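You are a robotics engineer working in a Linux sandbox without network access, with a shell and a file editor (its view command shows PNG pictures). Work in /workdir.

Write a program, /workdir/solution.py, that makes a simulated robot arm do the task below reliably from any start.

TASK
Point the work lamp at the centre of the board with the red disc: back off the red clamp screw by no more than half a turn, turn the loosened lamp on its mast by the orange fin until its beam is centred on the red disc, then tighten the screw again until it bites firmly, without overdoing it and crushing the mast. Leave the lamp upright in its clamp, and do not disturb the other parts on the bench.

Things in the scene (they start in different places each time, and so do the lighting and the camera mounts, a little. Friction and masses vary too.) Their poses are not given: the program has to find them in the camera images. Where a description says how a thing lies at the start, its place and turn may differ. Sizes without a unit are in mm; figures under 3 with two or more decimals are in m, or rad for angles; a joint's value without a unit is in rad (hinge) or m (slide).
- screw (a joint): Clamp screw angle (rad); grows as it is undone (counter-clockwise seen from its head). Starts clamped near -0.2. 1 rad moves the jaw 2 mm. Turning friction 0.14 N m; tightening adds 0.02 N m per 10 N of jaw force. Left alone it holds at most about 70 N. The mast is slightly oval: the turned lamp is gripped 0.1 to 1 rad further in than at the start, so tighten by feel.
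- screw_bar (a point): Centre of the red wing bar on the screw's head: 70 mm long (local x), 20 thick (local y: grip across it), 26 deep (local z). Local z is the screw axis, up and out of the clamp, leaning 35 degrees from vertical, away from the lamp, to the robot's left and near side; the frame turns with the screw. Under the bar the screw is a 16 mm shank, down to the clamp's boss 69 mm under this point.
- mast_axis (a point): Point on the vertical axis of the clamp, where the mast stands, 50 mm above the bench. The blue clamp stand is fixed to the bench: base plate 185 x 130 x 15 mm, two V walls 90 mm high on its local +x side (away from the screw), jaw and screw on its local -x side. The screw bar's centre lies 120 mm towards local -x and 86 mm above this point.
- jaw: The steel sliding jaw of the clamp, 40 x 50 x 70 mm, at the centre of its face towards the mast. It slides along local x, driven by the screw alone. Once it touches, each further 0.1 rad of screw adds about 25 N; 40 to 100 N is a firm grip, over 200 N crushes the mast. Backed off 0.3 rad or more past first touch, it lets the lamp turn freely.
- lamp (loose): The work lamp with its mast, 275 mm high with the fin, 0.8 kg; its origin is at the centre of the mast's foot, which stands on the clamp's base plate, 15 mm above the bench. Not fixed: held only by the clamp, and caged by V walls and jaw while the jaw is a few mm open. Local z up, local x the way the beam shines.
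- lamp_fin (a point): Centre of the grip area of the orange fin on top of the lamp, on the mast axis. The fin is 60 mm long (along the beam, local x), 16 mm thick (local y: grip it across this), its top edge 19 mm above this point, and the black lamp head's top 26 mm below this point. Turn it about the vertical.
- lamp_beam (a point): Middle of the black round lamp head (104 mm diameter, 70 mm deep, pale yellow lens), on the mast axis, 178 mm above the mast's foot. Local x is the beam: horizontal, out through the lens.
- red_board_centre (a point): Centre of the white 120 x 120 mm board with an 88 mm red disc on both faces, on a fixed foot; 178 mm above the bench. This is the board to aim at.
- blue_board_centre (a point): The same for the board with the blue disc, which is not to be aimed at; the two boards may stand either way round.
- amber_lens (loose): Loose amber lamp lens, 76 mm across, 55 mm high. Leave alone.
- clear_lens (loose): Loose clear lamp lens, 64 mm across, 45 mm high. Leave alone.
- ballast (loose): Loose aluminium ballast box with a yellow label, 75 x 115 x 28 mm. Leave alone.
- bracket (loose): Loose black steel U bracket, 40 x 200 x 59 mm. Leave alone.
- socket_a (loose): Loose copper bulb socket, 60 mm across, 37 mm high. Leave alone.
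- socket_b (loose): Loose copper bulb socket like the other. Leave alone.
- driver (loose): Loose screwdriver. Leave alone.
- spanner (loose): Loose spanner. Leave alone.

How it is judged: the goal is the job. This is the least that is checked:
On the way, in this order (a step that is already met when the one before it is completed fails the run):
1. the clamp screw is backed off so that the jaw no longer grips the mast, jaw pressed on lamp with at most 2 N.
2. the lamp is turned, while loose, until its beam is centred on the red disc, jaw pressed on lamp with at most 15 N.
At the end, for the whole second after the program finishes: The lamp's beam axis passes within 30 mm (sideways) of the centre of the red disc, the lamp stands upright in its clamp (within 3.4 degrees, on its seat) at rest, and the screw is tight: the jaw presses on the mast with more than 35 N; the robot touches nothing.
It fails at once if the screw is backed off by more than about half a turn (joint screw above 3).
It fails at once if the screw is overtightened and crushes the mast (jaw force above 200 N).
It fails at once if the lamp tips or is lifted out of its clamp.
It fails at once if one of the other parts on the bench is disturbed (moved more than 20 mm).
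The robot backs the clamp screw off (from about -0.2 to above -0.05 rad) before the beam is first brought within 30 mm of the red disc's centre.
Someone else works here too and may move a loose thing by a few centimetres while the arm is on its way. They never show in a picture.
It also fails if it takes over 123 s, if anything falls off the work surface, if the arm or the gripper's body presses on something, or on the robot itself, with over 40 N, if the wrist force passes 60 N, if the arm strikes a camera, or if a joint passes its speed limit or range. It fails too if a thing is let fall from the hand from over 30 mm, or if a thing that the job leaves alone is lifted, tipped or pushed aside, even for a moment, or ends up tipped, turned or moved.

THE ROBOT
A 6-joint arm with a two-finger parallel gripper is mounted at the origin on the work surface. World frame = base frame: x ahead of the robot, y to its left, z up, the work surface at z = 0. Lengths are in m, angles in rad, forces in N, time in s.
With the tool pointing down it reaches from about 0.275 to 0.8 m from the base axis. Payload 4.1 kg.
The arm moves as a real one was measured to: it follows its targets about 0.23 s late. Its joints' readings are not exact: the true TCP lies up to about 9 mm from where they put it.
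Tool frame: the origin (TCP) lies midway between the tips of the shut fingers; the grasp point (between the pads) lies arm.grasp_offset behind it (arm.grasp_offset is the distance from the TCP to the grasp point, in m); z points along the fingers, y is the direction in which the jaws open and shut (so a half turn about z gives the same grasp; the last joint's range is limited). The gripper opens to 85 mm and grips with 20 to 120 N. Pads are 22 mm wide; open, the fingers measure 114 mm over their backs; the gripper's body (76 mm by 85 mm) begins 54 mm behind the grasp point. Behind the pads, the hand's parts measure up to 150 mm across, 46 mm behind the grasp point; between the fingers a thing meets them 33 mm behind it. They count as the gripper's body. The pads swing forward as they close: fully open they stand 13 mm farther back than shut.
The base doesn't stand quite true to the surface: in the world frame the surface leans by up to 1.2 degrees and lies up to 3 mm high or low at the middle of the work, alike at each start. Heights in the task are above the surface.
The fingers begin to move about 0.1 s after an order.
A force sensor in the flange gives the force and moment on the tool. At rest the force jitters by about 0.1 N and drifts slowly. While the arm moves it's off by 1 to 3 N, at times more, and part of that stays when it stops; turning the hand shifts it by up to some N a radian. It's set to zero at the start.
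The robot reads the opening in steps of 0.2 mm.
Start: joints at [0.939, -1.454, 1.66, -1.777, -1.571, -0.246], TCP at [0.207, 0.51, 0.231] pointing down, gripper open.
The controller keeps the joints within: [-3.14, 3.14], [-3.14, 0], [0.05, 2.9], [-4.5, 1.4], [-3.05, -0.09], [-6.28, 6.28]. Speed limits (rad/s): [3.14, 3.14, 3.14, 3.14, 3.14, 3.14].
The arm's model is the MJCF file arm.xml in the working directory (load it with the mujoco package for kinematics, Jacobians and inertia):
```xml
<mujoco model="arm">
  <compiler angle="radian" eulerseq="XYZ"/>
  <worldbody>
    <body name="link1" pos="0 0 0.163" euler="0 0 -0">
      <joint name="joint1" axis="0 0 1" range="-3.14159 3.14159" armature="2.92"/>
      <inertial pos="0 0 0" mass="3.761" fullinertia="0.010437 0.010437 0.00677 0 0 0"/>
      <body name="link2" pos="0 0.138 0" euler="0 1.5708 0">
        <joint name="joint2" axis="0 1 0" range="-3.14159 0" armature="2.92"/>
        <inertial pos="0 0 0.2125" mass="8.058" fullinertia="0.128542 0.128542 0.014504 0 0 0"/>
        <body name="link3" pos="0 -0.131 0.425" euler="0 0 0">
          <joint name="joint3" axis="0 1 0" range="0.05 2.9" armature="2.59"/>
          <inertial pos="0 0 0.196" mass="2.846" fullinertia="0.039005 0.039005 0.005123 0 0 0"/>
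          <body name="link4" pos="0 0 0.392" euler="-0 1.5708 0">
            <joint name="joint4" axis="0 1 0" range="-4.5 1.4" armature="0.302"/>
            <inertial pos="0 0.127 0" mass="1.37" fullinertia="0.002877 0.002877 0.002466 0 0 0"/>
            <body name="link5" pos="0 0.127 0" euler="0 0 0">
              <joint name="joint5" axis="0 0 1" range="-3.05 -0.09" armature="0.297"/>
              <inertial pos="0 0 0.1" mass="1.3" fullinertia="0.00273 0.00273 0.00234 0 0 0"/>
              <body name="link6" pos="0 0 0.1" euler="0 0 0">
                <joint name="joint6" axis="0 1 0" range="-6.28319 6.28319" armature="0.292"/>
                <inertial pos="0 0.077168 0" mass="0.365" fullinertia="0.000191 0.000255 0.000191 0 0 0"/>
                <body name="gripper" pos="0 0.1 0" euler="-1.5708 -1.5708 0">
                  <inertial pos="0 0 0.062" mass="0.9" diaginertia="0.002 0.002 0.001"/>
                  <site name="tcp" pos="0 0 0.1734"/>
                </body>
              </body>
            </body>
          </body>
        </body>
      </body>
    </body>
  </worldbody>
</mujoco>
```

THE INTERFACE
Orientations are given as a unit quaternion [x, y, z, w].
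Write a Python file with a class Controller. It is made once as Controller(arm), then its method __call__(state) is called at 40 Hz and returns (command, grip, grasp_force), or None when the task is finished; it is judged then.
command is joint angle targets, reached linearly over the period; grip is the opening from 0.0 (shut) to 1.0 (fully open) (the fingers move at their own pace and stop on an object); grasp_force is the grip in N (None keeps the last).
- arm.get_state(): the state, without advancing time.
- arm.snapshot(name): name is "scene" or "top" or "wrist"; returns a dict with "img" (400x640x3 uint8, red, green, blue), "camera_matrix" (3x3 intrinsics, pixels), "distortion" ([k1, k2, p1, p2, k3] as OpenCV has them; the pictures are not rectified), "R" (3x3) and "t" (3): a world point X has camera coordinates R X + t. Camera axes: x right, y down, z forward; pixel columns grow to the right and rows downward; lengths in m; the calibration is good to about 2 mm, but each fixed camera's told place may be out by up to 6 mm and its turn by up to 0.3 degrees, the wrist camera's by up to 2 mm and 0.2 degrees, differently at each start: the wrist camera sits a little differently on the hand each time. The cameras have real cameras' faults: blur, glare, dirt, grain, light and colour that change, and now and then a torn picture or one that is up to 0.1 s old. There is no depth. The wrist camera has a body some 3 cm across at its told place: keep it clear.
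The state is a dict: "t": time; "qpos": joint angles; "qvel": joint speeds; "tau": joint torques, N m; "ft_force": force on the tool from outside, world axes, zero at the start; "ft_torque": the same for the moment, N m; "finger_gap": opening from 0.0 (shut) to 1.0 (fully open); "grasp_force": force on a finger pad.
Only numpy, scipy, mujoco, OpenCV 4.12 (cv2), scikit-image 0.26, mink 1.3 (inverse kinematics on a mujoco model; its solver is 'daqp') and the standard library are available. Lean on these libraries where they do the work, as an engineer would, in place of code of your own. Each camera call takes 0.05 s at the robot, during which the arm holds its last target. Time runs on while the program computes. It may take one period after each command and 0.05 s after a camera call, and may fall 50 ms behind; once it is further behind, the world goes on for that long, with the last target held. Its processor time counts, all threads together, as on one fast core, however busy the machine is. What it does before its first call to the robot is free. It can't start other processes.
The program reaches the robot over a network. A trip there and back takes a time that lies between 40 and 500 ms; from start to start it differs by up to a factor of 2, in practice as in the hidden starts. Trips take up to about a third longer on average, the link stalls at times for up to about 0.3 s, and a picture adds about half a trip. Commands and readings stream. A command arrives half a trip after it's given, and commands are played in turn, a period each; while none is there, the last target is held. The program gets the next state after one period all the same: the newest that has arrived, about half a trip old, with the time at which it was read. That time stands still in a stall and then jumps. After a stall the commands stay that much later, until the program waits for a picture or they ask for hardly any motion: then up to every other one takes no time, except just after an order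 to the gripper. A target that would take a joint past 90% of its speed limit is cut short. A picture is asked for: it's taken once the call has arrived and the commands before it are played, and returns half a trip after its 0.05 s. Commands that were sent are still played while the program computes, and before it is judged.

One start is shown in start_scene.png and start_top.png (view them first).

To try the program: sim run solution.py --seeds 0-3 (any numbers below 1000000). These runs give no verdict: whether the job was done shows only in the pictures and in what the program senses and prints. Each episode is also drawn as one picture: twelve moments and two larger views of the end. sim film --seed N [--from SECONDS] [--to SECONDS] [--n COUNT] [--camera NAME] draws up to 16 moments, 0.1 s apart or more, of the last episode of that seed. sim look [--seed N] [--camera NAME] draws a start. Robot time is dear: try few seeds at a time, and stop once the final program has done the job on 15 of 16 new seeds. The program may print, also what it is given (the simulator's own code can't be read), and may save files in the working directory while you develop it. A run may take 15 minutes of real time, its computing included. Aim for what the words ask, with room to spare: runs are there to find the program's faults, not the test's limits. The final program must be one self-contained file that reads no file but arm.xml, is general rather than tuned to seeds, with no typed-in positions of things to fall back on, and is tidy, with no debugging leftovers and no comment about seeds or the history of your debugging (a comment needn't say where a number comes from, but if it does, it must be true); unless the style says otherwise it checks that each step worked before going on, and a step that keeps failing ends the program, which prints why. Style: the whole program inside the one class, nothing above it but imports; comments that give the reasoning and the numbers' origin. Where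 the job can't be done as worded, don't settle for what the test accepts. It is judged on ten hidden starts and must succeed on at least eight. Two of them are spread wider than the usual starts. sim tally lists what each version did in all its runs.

```bash
cd /workdir; ls -la; sim --help; nproc; python -V
```

View /workdir/start_scene.png

View /workdir/start_top.png

```text
total 700
drwxr-xr-x  3 agent agent   4096 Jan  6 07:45 .
drwxr-xr-x 23 root  root    4096 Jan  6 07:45 ..
-rw-r--r--  1 agent agent   1908 Jan  1  1970 arm.xml
drwxr-xr-x  2 agent agent   4096 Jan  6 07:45 pics
-rw-r--r--  1 agent agent 420935 Jan  1  1970 start_scene.png
-rw-r--r--  1 agent agent 276209 Jan  1  1970 start_top.png
usage: sim [-h] {run,look,film,tally} ...

positional arguments:
  {run,look,film,tally}

options:
  -h, --help            show this help message and exit
4
Python 3.13.15
```

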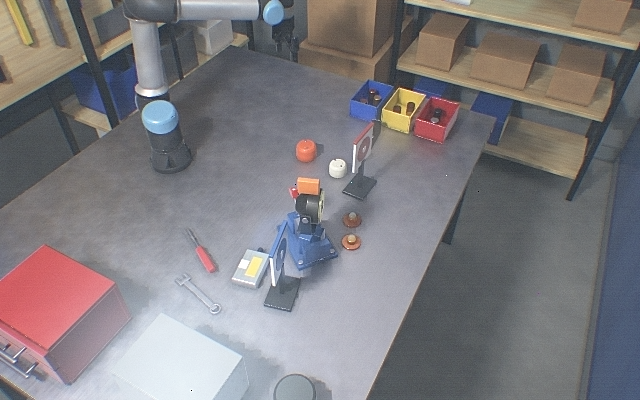

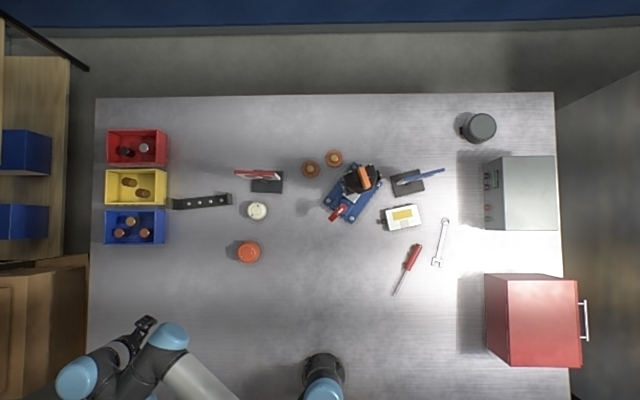

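```bash
cd /workdir; for c in run look film tally; do sim $c --help; done; ls pics; for s in 1 2 3 4 5 6; do sim look --seed $s --camera top; done; sim look --seed 1 --camera wrist; sim look --seed 1; ls pics; pip list 2>/dev/null
```

```text
usage: sim run [-h] [--seeds SEEDS] [--film] program

positional arguments:
  program

options:
  -h, --help     show this help message and exit
  --seeds SEEDS
  --film
usage: sim look [-h] [--seed SEED] [--camera CAMERA]

options:
  -h, --help       show this help message and exit
  --seed SEED
  --camera CAMERA
usage: sim film [-h] [--seed SEED] [--from START] [--to STOP] [--n N]
                [--camera CAMERA]

options:
  -h, --help       show this help message and exit
  --seed SEED
  --from START
  --to STOP
  --n N
  --camera CAMERA
usage: sim tally [-h] [program]

positional arguments:
  program

options:
  -h, --help  show this help message and exit
picture: /workdir/pics/look_1.png
picture: /workdir/pics/look_2.png
picture: /workdir/pics/look_3.png
picture: /workdir/pics/look_4.png
picture: /workdir/pics/look_5.png
picture: /workdir/pics/look_6.png
picture: /workdir/pics/look_7.png
picture: /workdir/pics/look_8.png
look_1.png
look_2.png
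look_3.png
look_4.png
look_5.png
look_6.png
look_7.png
look_8.png
```

```bash
cd /workdir; python -c "
import cv2,numpy as np
ims=[cv2.imread(f'pics/look_{i}.png') for i in range(1,9)]
print([i.shape for i in ims])
ims=[cv2.resize(i,(640,400)) for i in ims]
cv2.imwrite('m.png',np.vstack([np.hstack(ims[i:i+2]) for i in range(0,8,2)]))"
```

View /workdir/m.png

```text
[(400, 640, 3), (400, 640, 3), (400, 640, 3), (400, 640, 3), (400, 640, 3), (400, 640, 3), (400, 640, 3), (400, 640, 3)]
```

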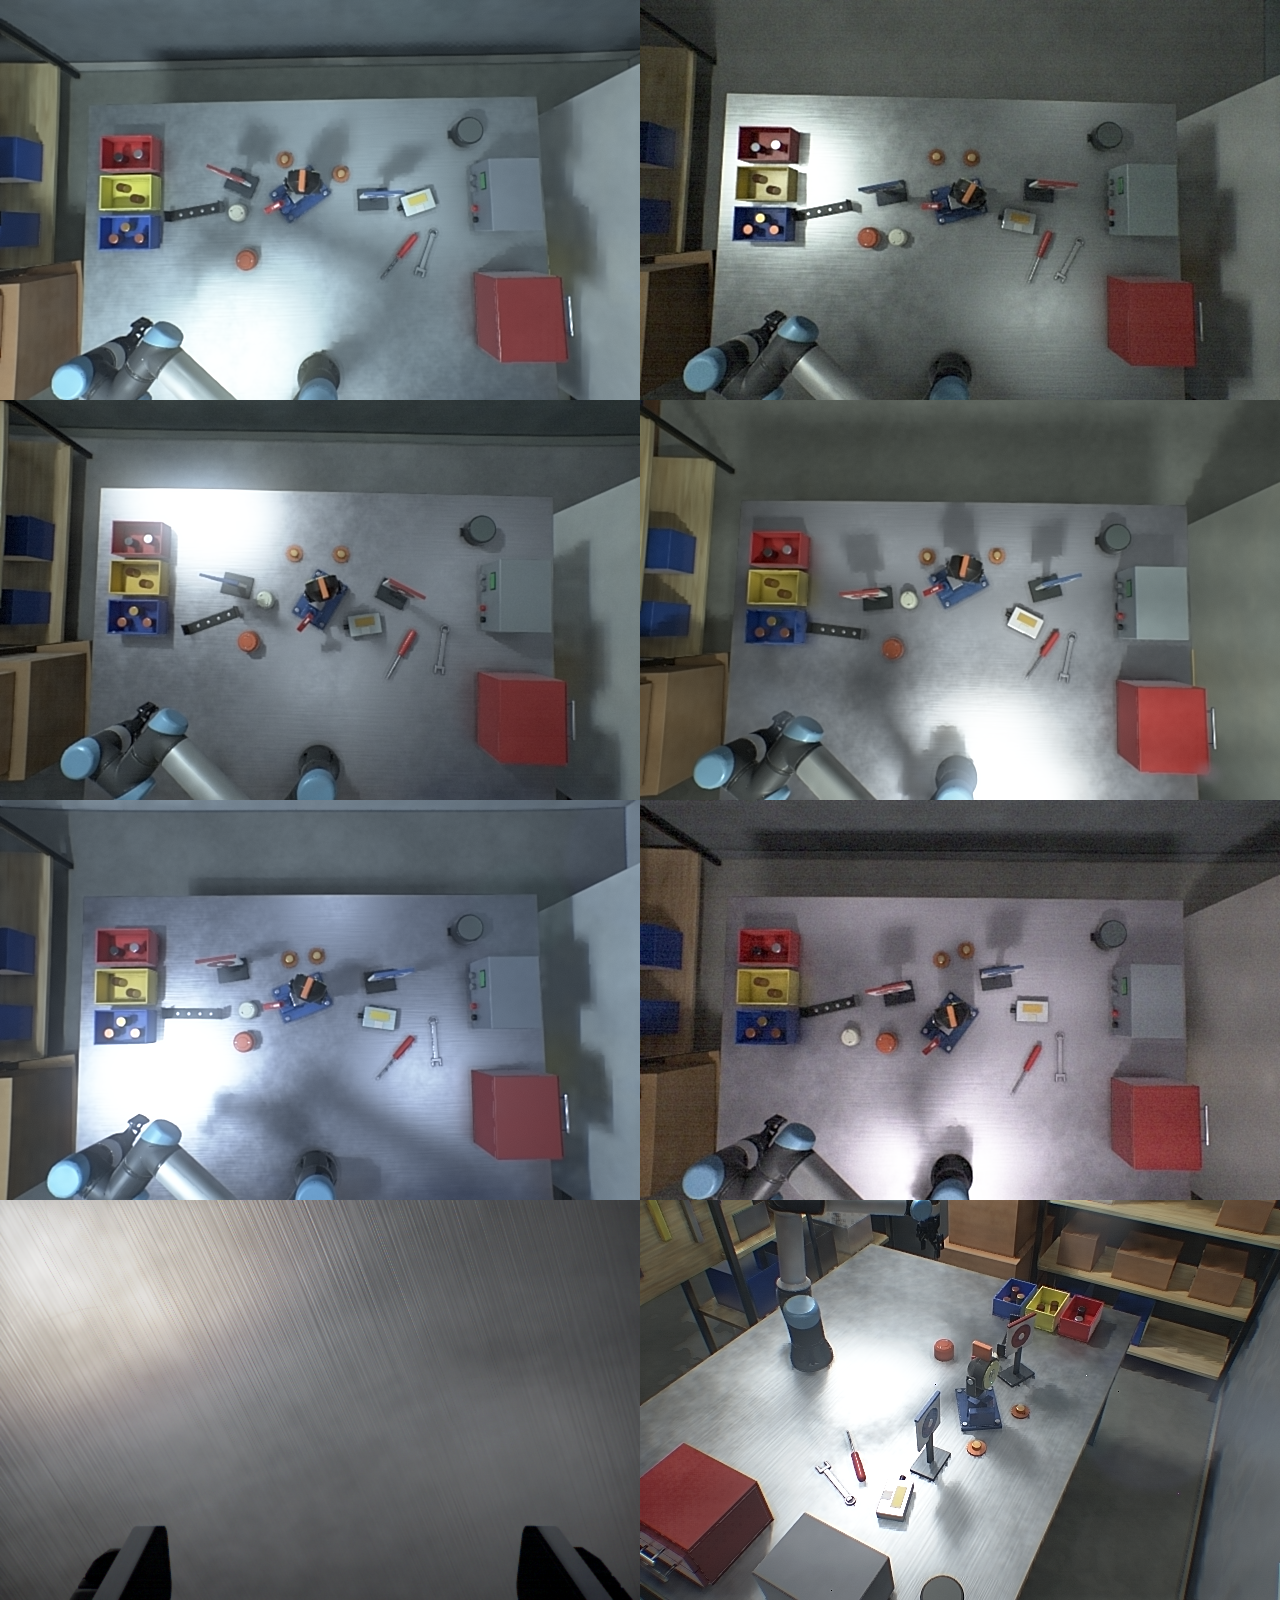

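```bash
cd /workdir; mkdir -p d; cat > p0.py <<'E'
import numpy as np, pickle, mujoco, time
class Controller:
    def __init__(s,arm):
        s.arm=arm; print([a for a in dir(arm) if not a.startswith('_')], arm.grasp_offset)
    def __call__(s,st):
        print(st)
        m=mujoco.MjModel.from_xml_path('arm.xml'); d=mujoco.MjData(m); d.qpos[:]=st['qpos']; mujoco.mj_kinematics(m,d)
        p=d.site_xpos[0]; R=d.site_xmat[0].reshape(3,3); print(p,R)
        o={}
        for n in ('top','scene','wrist'):
            c=s.arm.snapshot(n); o[n]=c
            print(n,{k:v for k,v in c.items() if k!='img'}, -c['R'].T@c['t'], s.arm.get_state()['t'])
        print(R.T@(-c['R'].T@c['t']-p), R.T@c['R'].T)
        pickle.dump(o,open('d/p0.pkl','wb'))
        return None
E
sim run p0.py --seeds 1; ls d pics
```

```text
seed 1: ran (2.45 s)
  peaks (forces smoothed over 0.04 s; joint_speed as a share of its limit): {'wrist_N': 0.02, 'joint_speed': 0.0}
  printed:
    ['MotionError', 'get_state', 'grasp_offset', 'snapshot'] 0.0187
    {'t': 0.0, 'qpos': array([ 0.938904, -1.453488,  1.660008, -1.77732 , -1.570788, -0.246084]), 'qvel': array([-0.00014792,  0.00020662, -0.00083585, -0.00010011,  0.00113801,
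            0.00072904]), 'tau': array([  0.36775811, -28.56679855, -22.48761246,  -2.52056693,
             0.0547114 ,   0.05084136]), 'ft_force': array([0., 0., 0.]), 'ft_torque': array([0.00578516, 0.00385655, 0.00217991]), 'grasp_force': 0.0, 'finger_gap': 1.0004683840749415}
    [0.2069447  0.50956753 0.23129553] [[ 3.76304767e-01  9.26495938e-01 -5.48543670e-06]
     [ 9.26495938e-01 -3.76304767e-01  5.72215920e-07]
     [-1.53404025e-06 -5.29756239e-06 -1.00000000e+00]]
    top {'camera_matrix': array([[365.28888889,   0.        , 319.5       ],
           [  0.        , 365.28888889, 199.5       ],
           [  0.        ,   0.        ,   1.        ]]), 'distortion': array([-0.05,  0.06,  0.  ,  0.  ,  0.  ]), 'R': array([[-0.02007538, -0.99974167, -0.01065706],
           [-0.99585395,  0.02094095, -0.08852338],
           [ 0.08872368,  0.00883574, -0.99601709]]), 't': array([0.00523228, 0.61828205, 1.28115053])} [ 0.50215527 -0.01903639  1.330836  ] 0.275
    scene {'camera_matrix': array([[493.69,   0.  , 316.42],
           [  0.  , 493.69, 177.2 ],
           [  0.  ,   0.  ,   1.  ]]), 'distortion': array([0., 0., 0., 0., 0.]), 'R': array([[ 0.88226832,  0.47031045,  0.02026538],
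           [ 0.32706529, -0.5814516 , -0.74494451],
           [-0.33857185,  0.66386905, -0.66681856]]), 't': array([-0.53095821, -0.07432508,  1.80809282])} [ 1.10492611 -0.9938381   1.16106185] 0.6583
    wrist {'camera_matrix': array([[606.3,   0. , 316.5],
           [  0. , 606.3, 205. ],
           [  0. ,   0. ,   1. ]]), 'distortion': array([0.0227, 0.    , 0.    , 0.    , 0.    ]), 'R': array([[ 9.26428445e-01, -3.76470777e-01, -3.00631537e-04],
           [-3.56717640e-01, -8.78074155e-01,  3.18964426e-01],
           [-1.20344762e-01, -2.95390476e-01, -9.47766641e-01]]), 't': array([0.00909334, 0.47958818, 0.55659187])} [0.22963615 0.5889493  0.37455037] 1.0417
    [ 0.08208557 -0.00884896 -0.14325492] [[-1.79204858e-04 -9.47767175e-01 -3.18962930e-01]
     [ 9.99999940e-01 -7.56437967e-05 -3.37067822e-04]
     [ 2.95334250e-04 -3.18962971e-01  9.47767132e-01]]
1 run
d:
p0.pkl

pics:
look_1.png
look_2.png
look_3.png
look_4.png
look_5.png
look_6.png
look_7.png
look_8.png
```

```bash
cd /workdir; cat > p1.py <<'E'
import numpy as np, pickle, mujoco, time, mink, os, glob
from scipy.spatial.transform import Rotation as Ro
class Controller:
    def __init__(s,arm):
        s.arm=arm; s.m=mujoco.MjModel.from_xml_path('arm.xml'); s.c=mink.Configuration(s.m)
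        s.task=mink.FrameTask('tcp','site',1.0,1.0); s.g=s.run(); s.q=None; s.log=[]
    def ik(s,p,R,q):
        s.c.update(q); s.task.set_target(mink.SE3.from_rotation_and_translation(mink.SO3.from_matrix(R),p))
        for i in range(100):
            v=mink.solve_ik(s.c,[s.task],1.0,'daqp',1e-4,limits=[]); v*=min(1,0.3/max(1e-9,abs(v).max())); s.c.integrate_inplace(v,1.0)
            if abs(v).max()<1e-5: break
        return s.c.q.copy()
    def __call__(s,st):
        s.st=st
        if s.q is None: s.q=st['qpos'].copy()
        s.log.append(np.r_[st['t'],s.q,st['qpos'],st['ft_force'],st['ft_torque']])
        try: next(s.g)
        except StopIteration: return None
        return s.q,1.0,None
    def mv(s,p,R):
        q0=s.q.copy(); q1=s.ik(p,R,q0); n=int(40*max(1,abs(q1-q0).max()*1.9/1.2)); print(q1.round(2))
        for i in range(1,n+1):
            u=i/n; s.q=q0+(q1-q0)*u**3*(10-15*u+6*u*u); yield
        for i in range(30): yield
    def run(s):
        o=[dict(s.arm.snapshot(n),name=n) for n in ('top','scene','top','scene')]
        def Rd(yaw,tilt=0,roll=0): return (Ro.from_euler('z',yaw)*Ro.from_euler('y',np.pi-tilt)*Ro.from_euler('z',np.pi+roll)).as_matrix()
        yield from s.mv(np.array([.22,.48,.42]),Rd(1.0))
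        for p,R in [((.42,.2,.38),Rd(0,.75)),((.44,.08,.36),Rd(-.8,.6)),((.52,0,.38),Rd(0,0)),((.36,0,.36),Rd(0,.8)),((.42,-.22,.38),Rd(0,.75)),((.55,-.22,.38),Rd(0,0))]:
            yield from s.mv(np.array(p),R)
            o.append(dict(s.arm.snapshot('wrist'),name='wrist',q=s.st['qpos']))
        k=len(glob.glob('d/p1_*.pkl'))
        pickle.dump((o,np.array(s.log)),open(f'd/p1_{k}.pkl','wb'))
E
sim run p1.py --seeds 4; python -c "
import cv2,numpy as np,pickle
o,l=pickle.load(open('d/p1_0.pkl','rb'))
ims=[c['img'][...,::-1] for c in o[2:]]
cv2.imwrite('m.png',np.vstack([np.hstack(ims[i:i+2]) for i in range(0,8,2)]))
np.set_printoptions(precision=3,suppress=True,linewidth=200)
print(l[::12,[0,1,7,13,14,15,16,17,18]])
"
```

View /workdir/m.png

```text
seed 4: ran (19.86 s)
  peaks (forces smoothed over 0.04 s; joint_speed as a share of its limit): {'wrist_N': 1.37, 'joint_speed': 0.37}
  printed:
    [ 0.88 -1.49  1.22 -1.3  -1.57 -0.12]
    [ 0.26 -2.03  2.11 -2.38 -1.75  0.19]
    [ 0.16 -1.87  1.92 -1.99 -2.05  0.87]
    [-0.26 -1.53  1.36 -1.4  -1.57 -0.26]
    [-0.96 -2.6   2.3  -1.8  -0.94 -0.78]
    [-1.19 -2.05  2.03 -1.89 -0.89 -1.07]
    [-0.61 -1.35  1.16 -1.38 -1.57 -0.61]
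seed 4 drawn, picture: /workdir/pics/film_2_4.png
1 run
[[ 0.     0.939  0.939  0.     0.     0.     0.001 -0.002  0.007]
 [ 1.675  0.93   0.939  0.026  0.139 -0.02  -0.    -0.003 -0.001]
 [ 1.983  0.902  0.935  0.66   0.458 -0.906  0.017  0.009  0.009]
 [ 2.275  0.885  0.914 -0.55   1.096 -0.785  0.067 -0.018  0.   ]
 [ 2.583  0.884  0.891 -0.071  0.788  0.968  0.011 -0.    -0.001]
 [ 2.875  0.884  0.885 -0.115  0.892 -0.086  0.032  0.002 -0.004]
 [ 3.175  0.884  0.884 -0.376  1.257 -0.109  0.035  0.011 -0.01 ]
 [ 3.475  0.845  0.884 -0.227  0.956 -0.168  0.038  0.005  0.002]
 [ 3.775  0.704  0.867 -1.065  2.009  0.461  0.096  0.11  -0.008]
 [ 4.075  0.502  0.771 -1.662  2.863 -1.596  0.02   0.248  0.008]
 [ 4.375  0.332  0.592 -1.219  3.536 -2.042 -0.061  0.518  0.003]
 [ 4.675  0.261  0.405 -0.062  4.866 -3.321 -0.032  0.905  0.012]
 [ 4.983  0.257  0.288 -1.2    5.638 -3.874  0.092  1.159  0.026]
 [ 5.283  0.257  0.26  -0.665  6.113 -3.514  0.175  1.176  0.083]
 [ 5.575  0.257  0.257 -0.454  6.347 -4.003  0.193  1.18   0.099]
 [ 6.25   0.244  0.257 -0.668  6.362 -3.884  0.202  1.18   0.098]
 [ 6.55   0.2    0.252 -0.397  6.875 -3.596  0.279  1.175  0.106]
 [ 6.842  0.167  0.22   0.989  8.368 -3.694  0.532  0.953  0.084]
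 [ 7.15   0.164  0.179  2.781  8.084 -3.255  0.812  0.641  0.051]
 [ 7.45   0.164  0.165  2.725  9.138 -3.291  0.941  0.551  0.05 ]
 [ 7.75   0.164  0.164  3.134  9.428 -3.666  0.962  0.555  0.058]
 [ 8.417  0.151  0.164  3.203  9.586 -3.63   0.975  0.547  0.059]
 [ 8.717  0.08   0.159  2.575  9.711 -3.528  0.971  0.573  0.049]
 [ 9.017 -0.043  0.115  2.497  9.259 -3.188  0.94   0.508  0.024]
 [ 9.317 -0.169  0.013  1.726  9.333 -2.385  0.794  0.329 -0.011]
 [ 9.617 -0.245 -0.114  1.058  7.339 -1.028  0.512  0.108 -0.043]
 [ 9.917 -0.261 -0.213  0.286  6.166 -0.045  0.258  0.005 -0.067]
 [10.217 -0.261 -0.254  0.299  6.645  0.243  0.174 -0.027 -0.07 ]
 [10.517 -0.261 -0.26  -0.356  6.316  0.089  0.161 -0.005 -0.064]
 [11.183 -0.265 -0.261  0.01   6.256  0.151  0.161 -0.002 -0.065]
 [11.483 -0.347 -0.262  0.472  6.821 -0.393  0.188 -0.032 -0.067]
 [11.783 -0.541 -0.305  1.291  6.283 -0.439  0.155 -0.048 -0.06 ]
 [12.083 -0.768 -0.452  0.808  5.504 -0.368 -0.027  0.265 -0.03 ]
 [12.383 -0.92  -0.668 -0.967  4.843 -0.203 -0.02   0.814  0.028]
 [12.683 -0.957 -0.856 -0.109  6.499 -3.578  0.098  1.153  0.093]
 [12.983 -0.957 -0.943 -0.415  6.276 -3.543  0.158  1.26   0.104]
 [13.292 -0.957 -0.956 -0.457  6.649 -3.881  0.173  1.236  0.105]
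 [13.958 -0.961 -0.957 -0.46   6.57  -3.698  0.171  1.24   0.101]
 [14.258 -1.04  -0.958 -0.619  7.062 -4.018  0.212  1.272  0.142]
 [14.558 -1.156 -1.    -0.644  7.006 -3.606  0.285  1.279  0.211]
 [14.867 -1.186 -1.111  0.822  5.714 -4.12   0.111  1.14   0.043]
 [15.158 -1.186 -1.175 -0.558  5.516 -4.837  0.09   1.19   0.018]
 [15.458 -1.186 -1.185 -1.03   6.439 -3.652  0.173  1.196  0.091]
 [16.133 -1.176 -1.186 -0.825  6.262 -3.419  0.166  1.191  0.092]
 [16.433 -1.054 -1.183 -1.155  6.524 -3.611  0.177  1.222  0.101]
 [16.742 -0.829 -1.111 -1.43   6.327 -3.919  0.131  1.151  0.083]
 [17.033 -0.651 -0.93   0.427  5.892 -0.858 -0.006  0.727  0.   ]
 [17.333 -0.609 -0.725  0.628  6.655 -0.187  0.057  0.149 -0.035]
 [17.633 -0.609 -0.625  0.465  5.7   -0.076  0.156 -0.041 -0.063]
 [17.933 -0.609 -0.61   0.016  6.302  0.104  0.149 -0.01  -0.065]]
```

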